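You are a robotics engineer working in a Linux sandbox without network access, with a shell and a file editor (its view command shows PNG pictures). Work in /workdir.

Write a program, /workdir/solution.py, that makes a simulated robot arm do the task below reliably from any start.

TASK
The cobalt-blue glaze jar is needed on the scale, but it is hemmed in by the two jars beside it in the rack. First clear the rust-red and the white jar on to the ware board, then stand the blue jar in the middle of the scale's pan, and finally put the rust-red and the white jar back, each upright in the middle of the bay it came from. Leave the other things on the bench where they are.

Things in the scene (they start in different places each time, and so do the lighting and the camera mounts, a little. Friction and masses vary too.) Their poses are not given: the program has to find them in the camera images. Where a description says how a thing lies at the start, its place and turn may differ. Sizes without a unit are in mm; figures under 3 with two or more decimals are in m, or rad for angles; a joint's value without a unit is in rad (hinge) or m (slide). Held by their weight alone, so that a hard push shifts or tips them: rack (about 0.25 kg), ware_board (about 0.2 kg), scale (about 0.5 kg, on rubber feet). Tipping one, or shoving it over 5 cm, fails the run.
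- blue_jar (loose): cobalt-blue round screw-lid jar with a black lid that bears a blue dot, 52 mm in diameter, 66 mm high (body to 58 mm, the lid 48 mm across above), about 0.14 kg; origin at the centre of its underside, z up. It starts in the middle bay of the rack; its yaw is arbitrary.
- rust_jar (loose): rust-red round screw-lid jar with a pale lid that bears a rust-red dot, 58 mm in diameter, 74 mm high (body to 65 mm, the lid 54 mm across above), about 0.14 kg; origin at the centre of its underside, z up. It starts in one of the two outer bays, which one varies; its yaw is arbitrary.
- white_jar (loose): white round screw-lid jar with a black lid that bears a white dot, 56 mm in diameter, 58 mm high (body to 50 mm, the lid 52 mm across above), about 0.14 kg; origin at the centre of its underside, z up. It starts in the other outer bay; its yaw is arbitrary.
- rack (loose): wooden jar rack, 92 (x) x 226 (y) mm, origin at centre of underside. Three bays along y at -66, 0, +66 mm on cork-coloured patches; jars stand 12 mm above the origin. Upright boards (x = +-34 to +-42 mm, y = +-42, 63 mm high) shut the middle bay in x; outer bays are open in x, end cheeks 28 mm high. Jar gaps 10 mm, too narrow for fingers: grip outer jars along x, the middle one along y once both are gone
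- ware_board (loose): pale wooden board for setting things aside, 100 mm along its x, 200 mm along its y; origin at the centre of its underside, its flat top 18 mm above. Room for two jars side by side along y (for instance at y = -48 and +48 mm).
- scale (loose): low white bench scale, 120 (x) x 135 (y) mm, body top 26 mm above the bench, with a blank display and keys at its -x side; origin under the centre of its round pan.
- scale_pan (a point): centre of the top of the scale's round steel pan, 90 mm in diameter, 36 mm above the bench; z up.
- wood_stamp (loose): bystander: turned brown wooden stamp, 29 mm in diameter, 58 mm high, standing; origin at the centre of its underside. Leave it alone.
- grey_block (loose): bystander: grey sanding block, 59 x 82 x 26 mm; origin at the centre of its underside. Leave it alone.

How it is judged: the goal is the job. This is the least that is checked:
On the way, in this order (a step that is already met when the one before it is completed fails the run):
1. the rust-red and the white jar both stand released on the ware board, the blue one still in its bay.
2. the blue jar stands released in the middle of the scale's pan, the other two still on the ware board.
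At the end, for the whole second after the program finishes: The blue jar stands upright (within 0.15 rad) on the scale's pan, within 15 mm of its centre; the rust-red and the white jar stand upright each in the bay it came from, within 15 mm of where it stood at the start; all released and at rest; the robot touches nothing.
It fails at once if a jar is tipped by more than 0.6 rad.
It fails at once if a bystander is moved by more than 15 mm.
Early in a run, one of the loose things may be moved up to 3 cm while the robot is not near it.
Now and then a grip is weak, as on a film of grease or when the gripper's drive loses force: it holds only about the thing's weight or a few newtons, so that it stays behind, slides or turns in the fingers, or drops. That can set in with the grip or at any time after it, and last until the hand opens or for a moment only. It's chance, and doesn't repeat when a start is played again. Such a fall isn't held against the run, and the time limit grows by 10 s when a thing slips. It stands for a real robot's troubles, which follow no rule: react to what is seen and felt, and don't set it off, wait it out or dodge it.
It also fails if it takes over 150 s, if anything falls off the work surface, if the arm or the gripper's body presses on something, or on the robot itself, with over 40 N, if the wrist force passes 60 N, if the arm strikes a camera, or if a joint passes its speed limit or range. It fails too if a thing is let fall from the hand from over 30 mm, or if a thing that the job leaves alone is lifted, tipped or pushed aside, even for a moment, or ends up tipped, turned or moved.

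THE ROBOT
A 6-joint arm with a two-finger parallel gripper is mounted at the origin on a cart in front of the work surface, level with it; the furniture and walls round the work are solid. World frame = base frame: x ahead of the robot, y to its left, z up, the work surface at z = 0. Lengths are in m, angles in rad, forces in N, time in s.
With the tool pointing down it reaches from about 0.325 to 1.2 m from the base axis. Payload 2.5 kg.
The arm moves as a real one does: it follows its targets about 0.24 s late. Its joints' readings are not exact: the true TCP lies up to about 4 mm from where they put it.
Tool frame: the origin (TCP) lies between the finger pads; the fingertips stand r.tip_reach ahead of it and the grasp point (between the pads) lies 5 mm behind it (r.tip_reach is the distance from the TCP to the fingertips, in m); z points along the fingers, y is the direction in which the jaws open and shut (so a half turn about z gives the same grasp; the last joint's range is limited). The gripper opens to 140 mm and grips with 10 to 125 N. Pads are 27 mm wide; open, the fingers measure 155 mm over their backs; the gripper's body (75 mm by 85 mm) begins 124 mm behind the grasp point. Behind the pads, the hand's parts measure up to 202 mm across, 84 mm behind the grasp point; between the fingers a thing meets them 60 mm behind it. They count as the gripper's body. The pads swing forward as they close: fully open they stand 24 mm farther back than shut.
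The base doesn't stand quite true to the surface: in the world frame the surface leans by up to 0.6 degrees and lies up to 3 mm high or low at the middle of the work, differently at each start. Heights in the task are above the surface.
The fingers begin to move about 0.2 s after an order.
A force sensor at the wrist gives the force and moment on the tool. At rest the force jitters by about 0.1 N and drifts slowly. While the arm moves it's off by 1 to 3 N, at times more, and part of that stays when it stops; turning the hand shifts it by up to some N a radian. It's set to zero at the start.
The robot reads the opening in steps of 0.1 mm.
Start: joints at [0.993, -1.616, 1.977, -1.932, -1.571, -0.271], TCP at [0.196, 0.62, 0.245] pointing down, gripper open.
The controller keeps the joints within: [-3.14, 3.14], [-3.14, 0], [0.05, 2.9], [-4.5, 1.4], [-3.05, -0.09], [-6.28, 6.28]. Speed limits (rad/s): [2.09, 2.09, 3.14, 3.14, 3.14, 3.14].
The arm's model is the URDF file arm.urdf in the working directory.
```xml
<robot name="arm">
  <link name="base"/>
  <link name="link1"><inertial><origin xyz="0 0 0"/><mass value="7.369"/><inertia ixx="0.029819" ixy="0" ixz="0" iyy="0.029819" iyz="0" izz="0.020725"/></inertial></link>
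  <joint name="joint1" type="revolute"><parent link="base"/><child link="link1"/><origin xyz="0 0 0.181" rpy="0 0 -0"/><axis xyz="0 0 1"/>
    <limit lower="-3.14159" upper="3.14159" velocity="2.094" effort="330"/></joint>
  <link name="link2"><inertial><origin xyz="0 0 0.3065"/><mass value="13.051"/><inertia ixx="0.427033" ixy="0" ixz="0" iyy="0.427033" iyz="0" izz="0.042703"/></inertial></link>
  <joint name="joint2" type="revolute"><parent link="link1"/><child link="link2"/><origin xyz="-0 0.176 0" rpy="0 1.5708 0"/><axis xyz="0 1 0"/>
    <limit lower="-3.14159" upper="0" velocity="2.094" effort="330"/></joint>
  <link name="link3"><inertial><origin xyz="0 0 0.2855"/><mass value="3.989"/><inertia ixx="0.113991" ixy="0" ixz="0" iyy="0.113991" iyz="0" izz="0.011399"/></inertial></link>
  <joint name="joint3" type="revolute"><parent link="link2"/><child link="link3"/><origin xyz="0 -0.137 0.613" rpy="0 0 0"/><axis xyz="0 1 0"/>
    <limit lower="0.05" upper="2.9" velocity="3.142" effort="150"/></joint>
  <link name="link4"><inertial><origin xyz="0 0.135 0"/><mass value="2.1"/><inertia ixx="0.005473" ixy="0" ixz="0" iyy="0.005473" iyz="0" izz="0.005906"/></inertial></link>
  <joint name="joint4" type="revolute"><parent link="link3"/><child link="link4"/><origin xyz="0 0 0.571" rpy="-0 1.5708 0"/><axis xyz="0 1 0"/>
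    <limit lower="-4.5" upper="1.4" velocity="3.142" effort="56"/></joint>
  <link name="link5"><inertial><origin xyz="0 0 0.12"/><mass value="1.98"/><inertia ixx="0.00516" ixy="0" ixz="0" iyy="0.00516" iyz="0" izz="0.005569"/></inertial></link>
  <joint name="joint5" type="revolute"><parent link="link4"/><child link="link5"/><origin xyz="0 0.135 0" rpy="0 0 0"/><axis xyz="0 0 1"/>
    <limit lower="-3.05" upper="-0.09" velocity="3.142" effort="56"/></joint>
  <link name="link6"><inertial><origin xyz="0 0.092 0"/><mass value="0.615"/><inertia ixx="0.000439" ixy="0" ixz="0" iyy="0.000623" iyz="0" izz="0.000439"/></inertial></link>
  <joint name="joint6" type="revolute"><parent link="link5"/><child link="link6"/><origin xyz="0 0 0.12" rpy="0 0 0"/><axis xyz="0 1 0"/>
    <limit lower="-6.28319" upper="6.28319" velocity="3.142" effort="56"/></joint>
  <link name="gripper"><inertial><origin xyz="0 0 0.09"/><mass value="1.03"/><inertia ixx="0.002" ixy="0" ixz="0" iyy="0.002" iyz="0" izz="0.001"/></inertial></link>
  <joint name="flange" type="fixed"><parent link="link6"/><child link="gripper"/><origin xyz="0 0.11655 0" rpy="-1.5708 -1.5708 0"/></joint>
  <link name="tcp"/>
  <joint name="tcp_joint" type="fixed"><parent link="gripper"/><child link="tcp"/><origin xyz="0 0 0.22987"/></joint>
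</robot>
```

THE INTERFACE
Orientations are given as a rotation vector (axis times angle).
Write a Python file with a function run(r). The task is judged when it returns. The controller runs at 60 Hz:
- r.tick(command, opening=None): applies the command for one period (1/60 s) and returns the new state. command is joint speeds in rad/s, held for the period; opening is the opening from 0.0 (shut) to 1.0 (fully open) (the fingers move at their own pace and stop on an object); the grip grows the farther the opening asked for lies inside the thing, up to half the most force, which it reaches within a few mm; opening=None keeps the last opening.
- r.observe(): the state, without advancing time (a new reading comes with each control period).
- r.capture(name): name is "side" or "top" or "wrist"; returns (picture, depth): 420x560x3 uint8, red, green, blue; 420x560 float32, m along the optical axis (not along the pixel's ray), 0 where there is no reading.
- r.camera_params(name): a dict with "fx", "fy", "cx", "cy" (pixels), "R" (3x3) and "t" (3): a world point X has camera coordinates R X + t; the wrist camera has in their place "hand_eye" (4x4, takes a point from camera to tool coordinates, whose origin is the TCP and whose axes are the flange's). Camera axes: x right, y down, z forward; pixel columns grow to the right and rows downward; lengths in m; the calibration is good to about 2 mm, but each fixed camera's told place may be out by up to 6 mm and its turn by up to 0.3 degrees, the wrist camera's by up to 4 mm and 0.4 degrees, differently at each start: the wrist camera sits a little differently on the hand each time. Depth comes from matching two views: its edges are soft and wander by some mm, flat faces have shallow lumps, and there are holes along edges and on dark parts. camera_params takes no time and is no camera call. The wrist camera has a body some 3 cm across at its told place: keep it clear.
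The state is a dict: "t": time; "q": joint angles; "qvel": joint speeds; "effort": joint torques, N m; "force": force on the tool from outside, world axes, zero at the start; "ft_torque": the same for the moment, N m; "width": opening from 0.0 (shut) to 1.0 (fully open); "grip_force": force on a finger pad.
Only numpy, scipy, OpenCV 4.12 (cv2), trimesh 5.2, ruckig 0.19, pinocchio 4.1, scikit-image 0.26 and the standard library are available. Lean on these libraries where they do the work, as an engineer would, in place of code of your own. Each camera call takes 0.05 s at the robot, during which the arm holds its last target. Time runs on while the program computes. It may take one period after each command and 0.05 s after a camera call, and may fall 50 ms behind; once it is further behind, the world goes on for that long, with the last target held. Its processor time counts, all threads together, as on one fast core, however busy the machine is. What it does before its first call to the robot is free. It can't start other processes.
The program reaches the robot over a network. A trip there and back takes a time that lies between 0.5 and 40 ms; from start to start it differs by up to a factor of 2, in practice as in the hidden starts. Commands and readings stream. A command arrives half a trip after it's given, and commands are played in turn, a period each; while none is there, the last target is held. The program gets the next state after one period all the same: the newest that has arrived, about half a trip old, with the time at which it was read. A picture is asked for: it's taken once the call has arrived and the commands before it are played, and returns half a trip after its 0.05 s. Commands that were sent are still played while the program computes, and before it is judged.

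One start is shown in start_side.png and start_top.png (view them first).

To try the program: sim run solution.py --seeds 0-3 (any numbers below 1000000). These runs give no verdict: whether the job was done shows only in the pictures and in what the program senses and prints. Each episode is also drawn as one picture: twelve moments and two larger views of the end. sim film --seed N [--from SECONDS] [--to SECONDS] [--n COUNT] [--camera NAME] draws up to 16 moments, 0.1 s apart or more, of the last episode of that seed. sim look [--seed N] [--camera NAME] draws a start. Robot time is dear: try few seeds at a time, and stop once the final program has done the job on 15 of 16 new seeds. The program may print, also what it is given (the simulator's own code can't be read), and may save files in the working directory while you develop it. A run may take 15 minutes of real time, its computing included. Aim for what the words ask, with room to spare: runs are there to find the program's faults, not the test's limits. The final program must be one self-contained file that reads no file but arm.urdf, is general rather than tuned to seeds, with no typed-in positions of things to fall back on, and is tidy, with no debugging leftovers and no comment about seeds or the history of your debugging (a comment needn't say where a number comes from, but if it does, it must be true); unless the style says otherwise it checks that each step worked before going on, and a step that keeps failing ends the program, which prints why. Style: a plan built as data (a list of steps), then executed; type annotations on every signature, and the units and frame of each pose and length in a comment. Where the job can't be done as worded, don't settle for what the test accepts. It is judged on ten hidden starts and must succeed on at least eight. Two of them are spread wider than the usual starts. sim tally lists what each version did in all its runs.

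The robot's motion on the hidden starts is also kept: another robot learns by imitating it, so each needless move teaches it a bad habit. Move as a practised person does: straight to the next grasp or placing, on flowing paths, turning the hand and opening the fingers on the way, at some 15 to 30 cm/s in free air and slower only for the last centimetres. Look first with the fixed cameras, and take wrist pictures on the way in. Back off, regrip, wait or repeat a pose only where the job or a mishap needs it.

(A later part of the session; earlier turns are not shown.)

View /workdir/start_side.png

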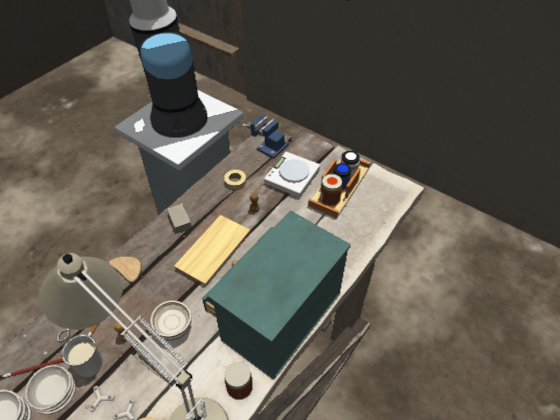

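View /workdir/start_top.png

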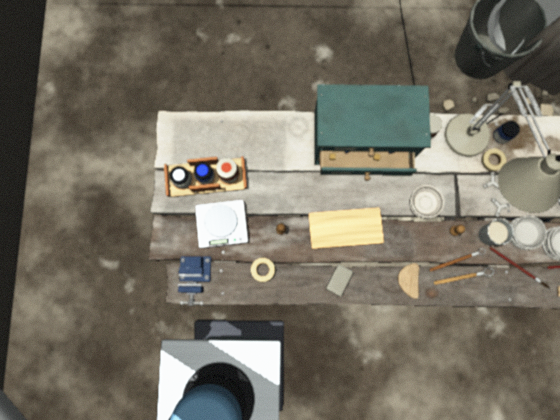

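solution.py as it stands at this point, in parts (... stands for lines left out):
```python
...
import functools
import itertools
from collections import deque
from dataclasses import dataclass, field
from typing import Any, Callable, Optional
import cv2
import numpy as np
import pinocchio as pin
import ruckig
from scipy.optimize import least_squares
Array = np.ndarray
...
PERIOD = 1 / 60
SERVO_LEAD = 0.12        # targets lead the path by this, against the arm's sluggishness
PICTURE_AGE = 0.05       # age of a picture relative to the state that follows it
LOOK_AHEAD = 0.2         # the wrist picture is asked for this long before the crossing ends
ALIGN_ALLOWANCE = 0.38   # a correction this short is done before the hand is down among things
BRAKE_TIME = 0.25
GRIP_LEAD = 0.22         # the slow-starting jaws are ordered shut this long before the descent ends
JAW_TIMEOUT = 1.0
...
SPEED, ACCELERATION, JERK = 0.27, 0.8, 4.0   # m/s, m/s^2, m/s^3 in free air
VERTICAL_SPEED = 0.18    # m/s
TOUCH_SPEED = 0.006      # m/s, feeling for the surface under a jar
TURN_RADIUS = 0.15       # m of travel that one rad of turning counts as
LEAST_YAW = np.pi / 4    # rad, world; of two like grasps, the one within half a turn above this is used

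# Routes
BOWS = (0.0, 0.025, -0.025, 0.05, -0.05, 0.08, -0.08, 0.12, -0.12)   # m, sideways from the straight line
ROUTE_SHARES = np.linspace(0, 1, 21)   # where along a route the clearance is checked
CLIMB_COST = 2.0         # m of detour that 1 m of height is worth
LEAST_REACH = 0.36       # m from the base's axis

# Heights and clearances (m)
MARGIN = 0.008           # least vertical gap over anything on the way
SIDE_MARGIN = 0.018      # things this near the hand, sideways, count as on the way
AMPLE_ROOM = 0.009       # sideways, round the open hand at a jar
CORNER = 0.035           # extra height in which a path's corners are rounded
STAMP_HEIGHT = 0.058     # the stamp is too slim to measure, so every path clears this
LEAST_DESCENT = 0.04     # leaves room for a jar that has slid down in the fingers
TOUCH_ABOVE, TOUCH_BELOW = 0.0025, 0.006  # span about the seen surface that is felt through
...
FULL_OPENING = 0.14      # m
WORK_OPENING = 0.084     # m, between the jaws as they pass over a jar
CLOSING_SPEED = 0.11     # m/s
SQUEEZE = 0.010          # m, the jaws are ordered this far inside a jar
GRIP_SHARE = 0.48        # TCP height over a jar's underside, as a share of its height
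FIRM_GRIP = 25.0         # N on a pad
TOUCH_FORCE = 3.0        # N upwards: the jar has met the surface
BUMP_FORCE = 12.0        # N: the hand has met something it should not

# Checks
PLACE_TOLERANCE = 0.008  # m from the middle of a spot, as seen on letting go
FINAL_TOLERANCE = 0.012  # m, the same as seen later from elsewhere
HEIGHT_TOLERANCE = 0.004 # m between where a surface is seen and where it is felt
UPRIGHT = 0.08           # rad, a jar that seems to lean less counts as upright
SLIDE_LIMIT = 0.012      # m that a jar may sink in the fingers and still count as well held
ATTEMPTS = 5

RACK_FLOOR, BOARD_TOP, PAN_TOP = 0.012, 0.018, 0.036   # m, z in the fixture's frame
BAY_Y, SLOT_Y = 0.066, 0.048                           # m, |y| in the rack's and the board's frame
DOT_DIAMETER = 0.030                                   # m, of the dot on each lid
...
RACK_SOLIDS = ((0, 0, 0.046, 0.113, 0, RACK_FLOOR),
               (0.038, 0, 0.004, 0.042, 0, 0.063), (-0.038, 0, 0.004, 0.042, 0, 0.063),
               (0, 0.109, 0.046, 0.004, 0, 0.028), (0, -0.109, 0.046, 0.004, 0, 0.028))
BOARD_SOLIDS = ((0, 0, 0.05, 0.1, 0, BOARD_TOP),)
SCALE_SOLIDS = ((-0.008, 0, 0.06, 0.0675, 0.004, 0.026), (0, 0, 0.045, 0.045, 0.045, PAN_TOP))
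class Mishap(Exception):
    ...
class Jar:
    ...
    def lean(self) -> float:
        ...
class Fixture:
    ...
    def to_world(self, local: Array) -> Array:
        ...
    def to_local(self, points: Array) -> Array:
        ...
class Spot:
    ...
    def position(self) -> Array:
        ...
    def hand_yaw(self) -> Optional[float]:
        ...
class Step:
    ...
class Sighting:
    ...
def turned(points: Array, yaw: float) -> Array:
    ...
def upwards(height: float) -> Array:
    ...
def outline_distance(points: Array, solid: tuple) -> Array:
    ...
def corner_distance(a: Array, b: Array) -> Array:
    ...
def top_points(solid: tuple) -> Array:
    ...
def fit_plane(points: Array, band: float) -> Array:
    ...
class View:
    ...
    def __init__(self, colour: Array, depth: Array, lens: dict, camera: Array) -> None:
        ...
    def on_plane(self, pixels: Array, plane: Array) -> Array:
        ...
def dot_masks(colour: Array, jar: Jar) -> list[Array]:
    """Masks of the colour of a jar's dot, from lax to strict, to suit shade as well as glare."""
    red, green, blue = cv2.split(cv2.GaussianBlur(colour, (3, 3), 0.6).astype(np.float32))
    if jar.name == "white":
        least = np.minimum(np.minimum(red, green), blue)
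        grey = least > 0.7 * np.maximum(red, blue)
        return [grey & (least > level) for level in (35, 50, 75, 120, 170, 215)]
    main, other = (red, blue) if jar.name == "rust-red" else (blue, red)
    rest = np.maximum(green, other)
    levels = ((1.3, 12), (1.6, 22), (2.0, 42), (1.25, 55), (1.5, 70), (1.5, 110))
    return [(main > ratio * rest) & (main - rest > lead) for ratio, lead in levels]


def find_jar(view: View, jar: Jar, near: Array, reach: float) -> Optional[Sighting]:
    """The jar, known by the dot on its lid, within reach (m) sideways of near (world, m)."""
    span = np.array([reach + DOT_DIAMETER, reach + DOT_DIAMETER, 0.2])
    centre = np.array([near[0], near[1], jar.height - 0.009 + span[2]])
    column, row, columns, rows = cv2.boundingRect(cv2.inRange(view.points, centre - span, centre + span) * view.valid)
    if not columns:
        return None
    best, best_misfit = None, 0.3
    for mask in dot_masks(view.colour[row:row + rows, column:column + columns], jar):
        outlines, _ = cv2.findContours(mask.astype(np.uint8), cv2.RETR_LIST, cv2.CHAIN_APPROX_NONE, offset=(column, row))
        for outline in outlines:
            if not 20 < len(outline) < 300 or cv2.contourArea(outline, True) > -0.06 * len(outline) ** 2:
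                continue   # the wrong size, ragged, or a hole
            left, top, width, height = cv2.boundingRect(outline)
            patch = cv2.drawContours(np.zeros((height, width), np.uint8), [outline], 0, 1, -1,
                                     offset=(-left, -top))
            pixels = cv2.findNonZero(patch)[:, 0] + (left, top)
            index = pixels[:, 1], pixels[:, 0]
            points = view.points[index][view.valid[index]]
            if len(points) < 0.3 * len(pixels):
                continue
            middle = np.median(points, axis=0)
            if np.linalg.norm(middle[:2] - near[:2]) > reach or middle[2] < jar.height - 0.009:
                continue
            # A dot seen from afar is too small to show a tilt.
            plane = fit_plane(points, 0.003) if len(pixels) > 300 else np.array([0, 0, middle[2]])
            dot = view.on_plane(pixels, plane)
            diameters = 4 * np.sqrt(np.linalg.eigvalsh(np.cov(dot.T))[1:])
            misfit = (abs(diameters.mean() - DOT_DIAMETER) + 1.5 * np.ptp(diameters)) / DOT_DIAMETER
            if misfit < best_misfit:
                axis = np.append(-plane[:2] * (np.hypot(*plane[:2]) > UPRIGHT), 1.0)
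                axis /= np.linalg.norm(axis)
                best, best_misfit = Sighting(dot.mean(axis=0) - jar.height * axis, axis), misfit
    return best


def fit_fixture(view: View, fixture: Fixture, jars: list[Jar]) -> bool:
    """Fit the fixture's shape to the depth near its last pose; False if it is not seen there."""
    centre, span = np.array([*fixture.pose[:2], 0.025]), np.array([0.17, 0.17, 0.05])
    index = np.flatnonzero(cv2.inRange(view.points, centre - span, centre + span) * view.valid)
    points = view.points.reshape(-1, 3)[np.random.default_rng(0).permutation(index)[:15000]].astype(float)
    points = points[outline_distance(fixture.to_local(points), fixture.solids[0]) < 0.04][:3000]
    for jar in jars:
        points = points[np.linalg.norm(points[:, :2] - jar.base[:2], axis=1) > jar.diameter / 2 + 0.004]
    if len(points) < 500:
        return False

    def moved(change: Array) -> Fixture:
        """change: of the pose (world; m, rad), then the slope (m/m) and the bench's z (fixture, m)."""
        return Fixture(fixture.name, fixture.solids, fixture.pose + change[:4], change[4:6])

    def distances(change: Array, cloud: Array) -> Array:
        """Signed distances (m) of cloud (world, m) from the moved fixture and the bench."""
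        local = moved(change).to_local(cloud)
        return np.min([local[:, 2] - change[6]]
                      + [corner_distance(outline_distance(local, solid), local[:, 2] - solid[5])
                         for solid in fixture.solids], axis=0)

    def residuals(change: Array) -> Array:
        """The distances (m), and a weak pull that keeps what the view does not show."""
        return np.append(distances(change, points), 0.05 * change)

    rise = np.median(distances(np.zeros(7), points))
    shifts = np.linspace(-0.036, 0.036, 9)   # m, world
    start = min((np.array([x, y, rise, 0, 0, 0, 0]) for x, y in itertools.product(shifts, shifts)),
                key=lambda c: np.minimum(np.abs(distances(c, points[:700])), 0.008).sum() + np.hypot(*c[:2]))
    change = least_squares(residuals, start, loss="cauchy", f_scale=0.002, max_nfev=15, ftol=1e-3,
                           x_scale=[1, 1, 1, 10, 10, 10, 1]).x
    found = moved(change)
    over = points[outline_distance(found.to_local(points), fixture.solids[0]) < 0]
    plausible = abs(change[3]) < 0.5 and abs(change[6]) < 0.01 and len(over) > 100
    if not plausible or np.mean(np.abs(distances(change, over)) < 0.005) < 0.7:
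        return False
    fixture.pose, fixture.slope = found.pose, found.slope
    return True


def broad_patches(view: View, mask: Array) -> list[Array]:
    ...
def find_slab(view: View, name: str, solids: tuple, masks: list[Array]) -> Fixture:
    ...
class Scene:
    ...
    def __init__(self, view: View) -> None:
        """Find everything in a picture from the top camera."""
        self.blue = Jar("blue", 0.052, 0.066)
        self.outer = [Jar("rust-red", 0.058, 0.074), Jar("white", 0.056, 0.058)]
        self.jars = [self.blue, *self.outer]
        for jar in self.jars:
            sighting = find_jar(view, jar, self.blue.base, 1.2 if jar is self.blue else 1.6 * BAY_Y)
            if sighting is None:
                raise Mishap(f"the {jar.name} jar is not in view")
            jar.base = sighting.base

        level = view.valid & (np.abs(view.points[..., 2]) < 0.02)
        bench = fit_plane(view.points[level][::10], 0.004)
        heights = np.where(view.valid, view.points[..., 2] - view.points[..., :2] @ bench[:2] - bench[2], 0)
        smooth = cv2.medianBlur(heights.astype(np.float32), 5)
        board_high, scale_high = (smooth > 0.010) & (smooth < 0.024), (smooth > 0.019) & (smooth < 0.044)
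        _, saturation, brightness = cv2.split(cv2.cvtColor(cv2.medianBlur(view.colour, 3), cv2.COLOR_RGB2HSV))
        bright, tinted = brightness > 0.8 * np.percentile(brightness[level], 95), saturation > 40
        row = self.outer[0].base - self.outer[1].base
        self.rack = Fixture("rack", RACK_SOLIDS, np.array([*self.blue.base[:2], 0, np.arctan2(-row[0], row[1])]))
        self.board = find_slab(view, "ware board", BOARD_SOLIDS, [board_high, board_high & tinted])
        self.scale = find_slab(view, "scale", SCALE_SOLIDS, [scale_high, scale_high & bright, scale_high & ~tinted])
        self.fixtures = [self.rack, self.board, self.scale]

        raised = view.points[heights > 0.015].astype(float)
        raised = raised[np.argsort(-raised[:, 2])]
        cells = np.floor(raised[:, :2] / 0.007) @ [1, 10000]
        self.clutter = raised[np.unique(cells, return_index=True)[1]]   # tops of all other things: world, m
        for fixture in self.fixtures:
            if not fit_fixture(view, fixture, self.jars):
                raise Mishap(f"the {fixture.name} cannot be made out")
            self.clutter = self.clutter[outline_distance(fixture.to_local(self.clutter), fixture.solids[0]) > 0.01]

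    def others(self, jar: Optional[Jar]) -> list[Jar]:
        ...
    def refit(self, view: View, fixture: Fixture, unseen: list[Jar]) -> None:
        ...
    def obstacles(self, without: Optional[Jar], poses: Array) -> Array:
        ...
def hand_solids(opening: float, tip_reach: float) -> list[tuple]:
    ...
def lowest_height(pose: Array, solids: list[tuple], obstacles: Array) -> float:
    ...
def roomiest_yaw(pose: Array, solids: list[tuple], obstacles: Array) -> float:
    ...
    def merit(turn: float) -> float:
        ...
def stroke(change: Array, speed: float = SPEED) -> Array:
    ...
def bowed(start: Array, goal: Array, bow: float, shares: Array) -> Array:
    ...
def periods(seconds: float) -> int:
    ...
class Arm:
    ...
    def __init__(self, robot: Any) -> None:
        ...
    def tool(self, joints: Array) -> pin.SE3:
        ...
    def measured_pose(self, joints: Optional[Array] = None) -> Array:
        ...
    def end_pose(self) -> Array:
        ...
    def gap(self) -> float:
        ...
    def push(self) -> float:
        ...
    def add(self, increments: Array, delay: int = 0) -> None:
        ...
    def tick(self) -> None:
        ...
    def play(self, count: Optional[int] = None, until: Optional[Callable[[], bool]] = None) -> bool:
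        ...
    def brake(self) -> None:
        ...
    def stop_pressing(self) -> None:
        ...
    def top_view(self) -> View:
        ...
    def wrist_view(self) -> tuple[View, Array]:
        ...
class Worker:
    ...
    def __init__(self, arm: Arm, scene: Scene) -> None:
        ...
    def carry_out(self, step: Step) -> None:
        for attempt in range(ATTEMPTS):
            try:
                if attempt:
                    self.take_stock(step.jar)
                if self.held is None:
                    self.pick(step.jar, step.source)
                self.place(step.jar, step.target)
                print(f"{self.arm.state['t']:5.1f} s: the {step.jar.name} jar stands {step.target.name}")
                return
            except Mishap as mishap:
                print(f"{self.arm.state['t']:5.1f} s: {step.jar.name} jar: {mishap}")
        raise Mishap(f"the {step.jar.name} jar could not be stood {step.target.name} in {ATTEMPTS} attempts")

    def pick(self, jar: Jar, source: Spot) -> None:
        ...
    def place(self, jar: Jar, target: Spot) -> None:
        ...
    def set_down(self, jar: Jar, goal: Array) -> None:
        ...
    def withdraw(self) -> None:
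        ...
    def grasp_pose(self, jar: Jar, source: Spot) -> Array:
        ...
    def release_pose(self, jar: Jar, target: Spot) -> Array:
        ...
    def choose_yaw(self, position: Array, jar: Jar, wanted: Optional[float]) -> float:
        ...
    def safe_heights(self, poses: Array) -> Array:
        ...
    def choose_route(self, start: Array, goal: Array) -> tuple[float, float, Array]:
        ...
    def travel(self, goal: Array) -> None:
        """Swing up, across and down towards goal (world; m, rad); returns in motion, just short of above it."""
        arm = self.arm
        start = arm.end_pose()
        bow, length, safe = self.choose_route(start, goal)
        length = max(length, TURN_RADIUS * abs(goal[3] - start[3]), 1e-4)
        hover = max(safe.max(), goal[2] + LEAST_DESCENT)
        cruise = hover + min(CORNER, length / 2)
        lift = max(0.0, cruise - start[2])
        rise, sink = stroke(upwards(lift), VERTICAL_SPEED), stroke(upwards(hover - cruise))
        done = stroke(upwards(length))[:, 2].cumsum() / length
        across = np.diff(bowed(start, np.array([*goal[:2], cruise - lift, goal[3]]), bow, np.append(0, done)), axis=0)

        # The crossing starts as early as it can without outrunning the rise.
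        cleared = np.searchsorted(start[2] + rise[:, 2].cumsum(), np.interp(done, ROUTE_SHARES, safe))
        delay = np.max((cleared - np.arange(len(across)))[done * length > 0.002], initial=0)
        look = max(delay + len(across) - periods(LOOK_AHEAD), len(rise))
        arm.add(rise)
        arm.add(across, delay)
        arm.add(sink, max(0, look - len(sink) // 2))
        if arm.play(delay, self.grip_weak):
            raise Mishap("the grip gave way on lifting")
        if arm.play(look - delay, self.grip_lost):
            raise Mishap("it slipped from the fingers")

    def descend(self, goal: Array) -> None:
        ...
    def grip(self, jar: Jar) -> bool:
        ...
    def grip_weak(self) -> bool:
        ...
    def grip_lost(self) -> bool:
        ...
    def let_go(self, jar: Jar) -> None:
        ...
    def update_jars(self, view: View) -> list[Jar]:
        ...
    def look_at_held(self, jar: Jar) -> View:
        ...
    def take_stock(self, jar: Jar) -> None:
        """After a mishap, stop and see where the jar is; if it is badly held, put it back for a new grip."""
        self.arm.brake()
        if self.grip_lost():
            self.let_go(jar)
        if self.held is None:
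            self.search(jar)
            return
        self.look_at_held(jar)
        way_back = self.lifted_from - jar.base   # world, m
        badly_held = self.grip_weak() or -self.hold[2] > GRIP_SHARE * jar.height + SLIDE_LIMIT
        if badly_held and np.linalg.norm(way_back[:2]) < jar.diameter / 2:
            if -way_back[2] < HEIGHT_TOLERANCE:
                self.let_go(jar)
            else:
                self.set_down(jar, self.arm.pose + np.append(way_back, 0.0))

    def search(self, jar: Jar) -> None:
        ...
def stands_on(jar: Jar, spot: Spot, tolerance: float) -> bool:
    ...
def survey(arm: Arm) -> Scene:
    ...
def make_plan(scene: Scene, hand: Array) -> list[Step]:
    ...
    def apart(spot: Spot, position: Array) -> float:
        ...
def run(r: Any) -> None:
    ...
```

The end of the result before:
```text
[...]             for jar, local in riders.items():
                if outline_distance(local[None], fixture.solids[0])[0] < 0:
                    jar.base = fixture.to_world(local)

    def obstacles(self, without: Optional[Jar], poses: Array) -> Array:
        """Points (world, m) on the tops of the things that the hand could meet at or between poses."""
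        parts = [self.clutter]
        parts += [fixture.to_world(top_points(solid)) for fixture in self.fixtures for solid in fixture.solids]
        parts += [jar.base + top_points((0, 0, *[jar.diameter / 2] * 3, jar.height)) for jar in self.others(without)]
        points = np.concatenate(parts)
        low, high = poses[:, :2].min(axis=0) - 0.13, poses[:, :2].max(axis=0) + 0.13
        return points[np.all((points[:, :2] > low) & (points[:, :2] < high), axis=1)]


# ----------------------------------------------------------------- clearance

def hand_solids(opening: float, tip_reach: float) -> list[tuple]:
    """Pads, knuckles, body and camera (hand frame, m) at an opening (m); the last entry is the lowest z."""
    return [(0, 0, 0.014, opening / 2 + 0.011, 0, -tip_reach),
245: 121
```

```bash
cd /workdir; python3 - <<'E'
s=open('solution.py').read()
def rep(a,b):
    global s
    assert s.count(a)==1,a
    s=s.replace(a,b)
rep("cv2.CHAIN_APPROX_NONE, offset=(column, row))","cv2.CHAIN_APPROX_NONE,\n                                       offset=(column, row))")
rep("HEIGHT_TOLERANCE = 0.004 #","HEIGHT_TOLERANCE = 0.004  #")
rep('''        if arm.play(delay, self.grip_weak):
''','''        can_put_back = np.linalg.norm(start[:2] - self.lifted_from[:2]) < PLACE_TOLERANCE
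        if arm.play(delay, lambda: can_put_back and self.grip_weak()):
''')
rep('''                if self.held is None:
                    self.pick(step.jar, step.source)
                self.place(step.jar, step.target)
''','''                if self.held is None and not stands_on(step.jar, step.target, PLACE_TOLERANCE):
                    self.pick(step.jar, step.source)
                if self.held is not None:
                    self.place(step.jar, step.target)
''')
rep('''    span = np.array([reach + DOT_DIAMETER, reach + DOT_DIAMETER, 0.2])
    centre = np.array([near[0], near[1], jar.height - 0.009 + span[2]])
''','''    lowest_lid = jar.height - 0.009   # world z, m
    span = np.array([reach + DOT_DIAMETER, reach + DOT_DIAMETER, 0.2])   # half sizes of the box searched, m
    centre = np.array([near[0], near[1], lowest_lid + span[2]])          # world, m
''')
rep("middle[2] < jar.height - 0.009","middle[2] < lowest_lid")
rep("(1.5, 110))\n","(1.5, 110))   # ratio, lead in grey levels\n")
rep("np.array([0.17, 0.17, 0.05])\n","np.array([0.17, 0.17, 0.05])   # a box: world, m\n")
rep('''            sighting = find_jar(view, jar, self.blue.base, 1.2 if jar is self.blue else 1.6 * BAY_Y)
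''','''            # The blue jar is sought anywhere in reach, the others beside it (world, m).
            near, reach = (np.zeros(3), MOST_REACH) if jar is self.blue else (self.blue.base, 1.6 * BAY_Y)
            sighting = find_jar(view, jar, near, reach)
''')
rep("LEAST_REACH = 0.36       #","LEAST_REACH, MOST_REACH = 0.36, 1.2    #")
rep("np.float32), 5)\n","np.float32), 5)   # m above the bench\n")
open('solution.py','w').write(s)
import ast
for n in ast.walk(ast.parse(s)):
    if isinstance(n,ast.FunctionDef): assert n.returns and all(a.annotation or a.arg=='self' for a in n.args.args),n.name
E
sed -n '/^class Worker/,$p' solution.py; sim run solution.py --seeds 1000-1007 | tee f1.txt | grep -vE "stands (on|in)|printed"
```

```text
class Worker:
    """Carries out the plan's steps, checking each and mending what goes wrong."""

    def __init__(self, arm: Arm, scene: Scene) -> None:
        self.arm, self.scene = arm, scene
        self.held: Optional[Jar] = None
        self.hold = np.zeros(3)          # centre of the held jar's underside, hand frame, m
        self.lifted_from = np.zeros(3)   # where that point stood, world, m

    def carry_out(self, step: Step) -> None:
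        for attempt in range(ATTEMPTS):
            try:
                if attempt:
                    self.take_stock(step.jar)
                if self.held is None and not stands_on(step.jar, step.target, PLACE_TOLERANCE):
                    self.pick(step.jar, step.source)
                if self.held is not None:
                    self.place(step.jar, step.target)
                print(f"{self.arm.state['t']:5.1f} s: the {step.jar.name} jar stands {step.target.name}")
                return
            except Mishap as mishap:
                print(f"{self.arm.state['t']:5.1f} s: {step.jar.name} jar: {mishap}")
        raise Mishap(f"the {step.jar.name} jar could not be stood {step.target.name} in {ATTEMPTS} attempts")

    def pick(self, jar: Jar, source: Spot) -> None:
        arm = self.arm
        arm.opening = WORK_OPENING
        self.travel(self.grasp_pose(jar, source))
        view, _ = arm.wrist_view()
        seen = self.update_jars(view)
        self.scene.refit(view, source.fixture, [other for other in self.scene.jars if other not in seen])
        if jar not in seen:
            raise Mishap("it is not where it was last seen")
        self.descend(self.grasp_pose(jar, source))
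        if arm.play(len(arm.pending) - periods(GRIP_LEAD), lambda: arm.push() > BUMP_FORCE):
            arm.stop_pressing()
            raise Mishap("the fingers met something on the way down")
        if not any(self.grip(jar) for _ in range(2)):
            raise Mishap("the grip stays weak")

    def place(self, jar: Jar, target: Spot) -> None:
        self.travel(self.release_pose(jar, target))
        view = self.look_at_held(jar)
        self.update_jars(view)
        if not fit_fixture(view, target.fixture, self.scene.others(jar)):
            raise Mishap(f"the {target.fixture.name} cannot be made out")
        self.set_down(jar, self.release_pose(jar, target))
        if jar not in self.update_jars(self.arm.wrist_view()[0]) or not stands_on(jar, target, PLACE_TOLERANCE):
            raise Mishap("it does not stand in the middle of its place")

    def set_down(self, jar: Jar, goal: Array) -> None:
        """Lower the hand to goal (world; m, rad), feel for the surface under the jar, and let go."""
        arm = self.arm
        stand = goal[:3] + turned(self.hold, goal[3])   # where the jar's underside will be: world, m
        self.descend(goal + upwards(TOUCH_ABOVE))
        arm.add(stroke(upwards(-TOUCH_ABOVE - TOUCH_BELOW), TOUCH_SPEED), max(0, len(arm.pending) - periods(0.1)))
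        stopped = arm.play(until=lambda: arm.push() > TOUCH_FORCE or self.grip_lost())
        arm.stop_pressing()
        if not stopped or abs(arm.pose[2] - goal[2]) > HEIGHT_TOLERANCE:
            self.look_at_held(jar)
            if jar.base[2] - jar.diameter / 2 * np.sin(jar.lean()) > stand[2] + HEIGHT_TOLERANCE:
                raise Mishap("it did not come down on its place")
        self.let_go(jar)
        jar.base = stand

    def withdraw(self) -> None:
        """Lift the open hand clear of the last jar."""
        self.arm.add(stroke(upwards(self.safe_heights(self.arm.pose[None])[0] + CORNER - self.arm.pose[2])))
        self.arm.play(len(self.arm.pending) + periods(BRAKE_TIME))

    def grasp_pose(self, jar: Jar, source: Spot) -> Array:
        """The pose (world; m, rad) in which to close the jaws on a jar."""
        position = jar.base + GRIP_SHARE * jar.height * jar.axis
        if jar.lean() > UPRIGHT:   # jaws that close along the lean straighten it
            wanted = np.arctan2(jar.axis[1], jar.axis[0]) + np.pi / 2
        elif np.linalg.norm(jar.base[:2] - source.position()[:2]) < jar.diameter / 2:
            wanted = source.hand_yaw()
        else:
            wanted = None
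        return np.append(position, self.choose_yaw(position, jar, wanted))

    def release_pose(self, jar: Jar, target: Spot) -> Array:
        """The pose (world; m, rad) in which the held jar stands on the target."""
        yaw = self.choose_yaw(target.position() - [0.0, 0.0, self.hold[2]], jar, target.hand_yaw())
        return np.append(target.position() - turned(self.hold, yaw), yaw)

    def choose_yaw(self, position: Array, jar: Jar, wanted: Optional[float]) -> float:
        """The yaw for the open hand round a jar at position (world, m), near wanted if any (world, rad)."""
        yaw = self.arm.end_pose()[3]
        if wanted is not None:
            turn = (wanted - yaw + np.pi / 2) % np.pi - np.pi / 2
            yaw = yaw + turn if abs(turn) < np.pi / 6 else (wanted - LEAST_YAW) % np.pi + LEAST_YAW
        pose = np.append(position, yaw)
        return roomiest_yaw(pose, hand_solids(WORK_OPENING, self.arm.robot.tip_reach),
                            self.scene.obstacles(jar, pose[None]))

    def safe_heights(self, poses: Array) -> Array:
        """For each pose (world; m, rad), the TCP's z (world, m) at which hand and load clear everything."""
        solids = hand_solids(self.arm.opening, self.arm.robot.tip_reach)
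        if self.held is not None:
            solids.append((*self.hold[:2], *[self.held.diameter / 2] * 3, self.hold[2]))
        obstacles = self.scene.obstacles(self.held, poses)
        return np.array([lowest_height(pose, solids, obstacles) for pose in poses]) + MARGIN

    def choose_route(self, start: Array, goal: Array) -> tuple[float, float, Array]:
        """The shortest way between two poses (world; m, rad), over or round what stands between.

        Returns its bow (m), its length (m) and the safe heights (world, m) at ROUTE_SHARES.
        """
        best, least_cost = None, np.inf
        for bow in BOWS:
            poses = bowed(start, goal, bow, ROUTE_SHARES)
            length = np.linalg.norm(np.diff(poses[:, :2], axis=0), axis=1).sum()
            if best is not None:
                hopeless = length + CLIMB_COST * best[2][[0, -1]].max() >= least_cost
                if hopeless or np.linalg.norm(poses[:, :2], axis=1).min() < LEAST_REACH:
                    continue
            safe = self.safe_heights(poses)
            if length + CLIMB_COST * safe.max() < least_cost:
                best, least_cost = (bow, length, safe), length + CLIMB_COST * safe.max() - 0.005
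        return best

    def travel(self, goal: Array) -> None:
        """Swing up, across and down towards goal (world; m, rad); returns in motion, just short of above it."""
        arm = self.arm
        start = arm.end_pose()
        bow, length, safe = self.choose_route(start, goal)
        length = max(length, TURN_RADIUS * abs(goal[3] - start[3]), 1e-4)
        hover = max(safe.max(), goal[2] + LEAST_DESCENT)
        cruise = hover + min(CORNER, length / 2)
        lift = max(0.0, cruise - start[2])
        rise, sink = stroke(upwards(lift), VERTICAL_SPEED), stroke(upwards(hover - cruise))
        done = stroke(upwards(length))[:, 2].cumsum() / length
        across = np.diff(bowed(start, np.array([*goal[:2], cruise - lift, goal[3]]), bow, np.append(0, done)), axis=0)

        # The crossing starts as early as it can without outrunning the rise.
        cleared = np.searchsorted(start[2] + rise[:, 2].cumsum(), np.interp(done, ROUTE_SHARES, safe))
        delay = np.max((cleared - np.arange(len(across)))[done * length > 0.002], initial=0)
        look = max(delay + len(across) - periods(LOOK_AHEAD), len(rise))
        arm.add(rise)
        arm.add(across, delay)
        arm.add(sink, max(0, look - len(sink) // 2))
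        can_put_back = np.linalg.norm(start[:2] - self.lifted_from[:2]) < PLACE_TOLERANCE
        if arm.play(delay, lambda: can_put_back and self.grip_weak()):
            raise Mishap("the grip gave way on lifting")
        if arm.play(look - delay, self.grip_lost):
            raise Mishap("it slipped from the fingers")

    def descend(self, goal: Array) -> None:
        """Extend the path down to goal (world; m, rad), lining up with it first."""
        change = goal - self.arm.end_pose()
        align = stroke(change * [1, 1, 0, 1])
        self.arm.add(align)
        self.arm.add(stroke(upwards(change[2]), VERTICAL_SPEED), max(0, len(align) - periods(ALIGN_ALLOWANCE)))

    def grip(self, jar: Jar) -> bool:
        """Close the jaws on a jar; if the grip is not firm, open them again and return False."""
        self.arm.opening = jar.diameter - SQUEEZE
        if not self.arm.play(periods(JAW_TIMEOUT), lambda: self.arm.state["grip_force"] > FIRM_GRIP):
            self.let_go(jar)
            return False
        self.held, self.hold = jar, np.array([0.0, 0.0, -GRIP_SHARE * jar.height])
        self.lifted_from = jar.base
        return True

    def grip_weak(self) -> bool:
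        return self.held is not None and self.arm.state["grip_force"] < FIRM_GRIP / 2

    def grip_lost(self) -> bool:
        return (self.held is not None and self.arm.state["grip_force"] < 1.0
                and self.arm.gap() < self.arm.opening + 0.002)

    def let_go(self, jar: Jar) -> None:
        self.held, self.arm.opening = None, WORK_OPENING
        if not self.arm.play(periods(JAW_TIMEOUT), lambda: self.arm.gap() > jar.diameter + 0.006):
            raise Mishap("the jaws did not open")

    def update_jars(self, view: View) -> list[Jar]:
        """Note where the free jars stand; returns those that are seen."""
        seen = []
        for jar in self.scene.others(self.held):
            sighting = find_jar(view, jar, jar.base, 0.06)
            if sighting is not None:
                jar.base, jar.axis = sighting.base, sighting.axis
                seen.append(jar)
        return seen

    def look_at_held(self, jar: Jar) -> View:
        """Take a wrist picture and measure how the jar sits in the hand."""
        view, pose = self.arm.wrist_view()
        sighting = find_jar(view, jar, pose, 0.04)
        if sighting is None or self.grip_lost():
            raise Mishap("it is not in the hand")
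        jar.base, jar.axis = sighting.base, sighting.axis
        self.hold = turned(jar.base - pose[:3], -pose[3])
        return view

    def take_stock(self, jar: Jar) -> None:
        """After a mishap, stop and see where the jar is; if it is badly held, put it back for a new grip."""
        self.arm.brake()
        if self.grip_lost():
            self.let_go(jar)
        if self.held is None:
            self.search(jar)
            return
        self.look_at_held(jar)
        way_back = self.lifted_from - jar.base   # world, m
        badly_held = self.grip_weak() or -self.hold[2] > GRIP_SHARE * jar.height + SLIDE_LIMIT
        if badly_held and np.linalg.norm(way_back[:2]) < jar.diameter / 2:
            if -way_back[2] < HEIGHT_TOLERANCE:
                self.let_go(jar)
            else:
                self.set_down(jar, self.arm.pose + np.append(way_back, 0.0))

    def search(self, jar: Jar) -> None:
        """Find a jar that is not where it was thought to be, from higher up if need be."""
        arm = self.arm
        for height in (0.0, 0.22, 0.34):   # m, the TCP's least z in the world
            if height > arm.pose[2]:
                arm.add(stroke(upwards(height - arm.pose[2])))
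                arm.play()
            sighting = (find_jar(arm.wrist_view()[0], jar, arm.pose, 0.3)
                        or find_jar(arm.top_view(), jar, arm.pose, 0.3))
            if sighting is not None:
                jar.base, jar.axis = sighting.base, sighting.axis
                return
        raise Mishap("it cannot be seen standing anywhere near")


def stands_on(jar: Jar, spot: Spot, tolerance: float) -> bool:
    """Whether a jar was last seen upright within tolerance (m) of the middle of a spot."""
    return bool(np.linalg.norm(jar.base - spot.position()) < tolerance) and jar.lean() < UPRIGHT


def survey(arm: Arm) -> Scene:
    """The scene as the top camera shows it; a picture that cannot be read is taken again."""
    for _ in range(ATTEMPTS - 1):
        try:
            return Scene(arm.top_view())
        except Mishap as mishap:
            print(f"looking again: {mishap}")
    return Scene(arm.top_view())


def make_plan(scene: Scene, hand: Array) -> list[Step]:
    """The job as a list of steps, for a hand that starts at the pose hand (world; m, rad)."""
    def apart(spot: Spot, position: Array) -> float:
        """Sideways distance (m) between a spot and a position (world, m)."""
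        return float(np.linalg.norm(spot.position()[:2] - position[:2]))

    middle_bay = Spot("in the middle bay", scene.rack, 0.0, RACK_FLOOR, 0.0)
    pan = Spot("on the scale's pan", scene.scale, 0.0, PAN_TOP, None)
    bay = {jar: Spot("in its bay", scene.rack, np.sign(scene.rack.to_local(jar.base)[1]) * BAY_Y, RACK_FLOOR, np.pi / 2)
           for jar in scene.outer}
    slots = [Spot("on the ware board", scene.board, y, BOARD_TOP, np.pi / 2) for y in (-SLOT_Y, SLOT_Y)]
    slot = min((dict(zip(scene.outer, order)) for order in itertools.permutations(slots)),
               key=lambda choice: sum(apart(choice[jar], jar.base) ** 2 for jar in scene.outer))
    out = sorted(scene.outer, key=lambda jar: apart(bay[jar], hand))
    back = sorted(scene.outer, key=lambda jar: apart(slot[jar], pan.position()))
    return ([Step(jar, bay[jar], slot[jar]) for jar in out]
            + [Step(scene.blue, middle_bay, pan)]
            + [Step(jar, slot[jar], bay[jar]) for jar in back])


def run(r: Any) -> None:
    cv2.setNumThreads(1)
    arm = Arm(r)
    try:
        scene = survey(arm)
        plan = make_plan(scene, arm.pose)
        worker = Worker(arm, scene)
        for step in plan:
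            worker.carry_out(step)
        worker.withdraw()
        for jar, spot in {step.jar: step.target for step in plan}.items():
            if not stands_on(jar, spot, FINAL_TOLERANCE):
                raise Mishap(f"when last seen, the {jar.name} jar no longer stood {spot.name}")
        print("done")
    except Mishap as mishap:
        arm.brake()
        print(f"stopped: {mishap}")
seed 1000: ran (39.47 s, 0.23 s of it while the program computed)
  peaks (forces smoothed over 0.04 s; joint_speed as a share of its limit): {'wrist_N': 13.64, 'joint_speed': 0.27}
    done
seed 1001: ran (38.91 s, 0.12 s of it while the program computed)
  peaks (forces smoothed over 0.04 s; joint_speed as a share of its limit): {'wrist_N': 11.49, 'joint_speed': 0.39}
    done
seed 1002: ran (35.03 s, 0.24 s of it while the program computed)
  peaks (forces smoothed over 0.04 s; joint_speed as a share of its limit): {'wrist_N': 13.14, 'joint_speed': 0.56}
    done
seed 1003: ran (37.45 s, 0.17 s of it while the program computed)
  peaks (forces smoothed over 0.04 s; joint_speed as a share of its limit): {'wrist_N': 11.18, 'joint_speed': 0.35}
    done
seed 1004: ran (35.7 s, 0.12 s of it while the program computed)
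  peaks (forces smoothed over 0.04 s; joint_speed as a share of its limit): {'wrist_N': 12.06, 'joint_speed': 0.59}
    done
seed 1005: ran (33.32 s, 0.07 s of it while the program computed)
  peaks (forces smoothed over 0.04 s; joint_speed as a share of its limit): {'wrist_N': 12.63, 'joint_speed': 0.55}
    done
seed 1006: ran (40.09 s, 0.12 s of it while the program computed)
  peaks (forces smoothed over 0.04 s; joint_speed as a share of its limit): {'wrist_N': 11.38, 'joint_speed': 0.29}
    done
seed 1007: ran (34.7 s, 0.23 s of it while the program computed)
  peaks (forces smoothed over 0.04 s; joint_speed as a share of its limit): {'wrist_N': 13.26, 'joint_speed': 0.63}
    done
seed 1000 drawn, picture: /workdir/pics/film_50_1000.png
seed 1001 drawn, picture: /workdir/pics/film_50_1001.png
seed 1002 drawn, picture: /workdir/pics/film_50_1002.png
seed 1003 drawn, picture: /workdir/pics/film_50_1003.png
seed 1004 drawn, picture: /workdir/pics/film_50_1004.png
seed 1005 drawn, picture: /workdir/pics/film_50_1005.png
seed 1006 drawn, picture: /workdir/pics/film_50_1006.png
seed 1007 drawn, picture: /workdir/pics/film_50_1007.png
8 run
```

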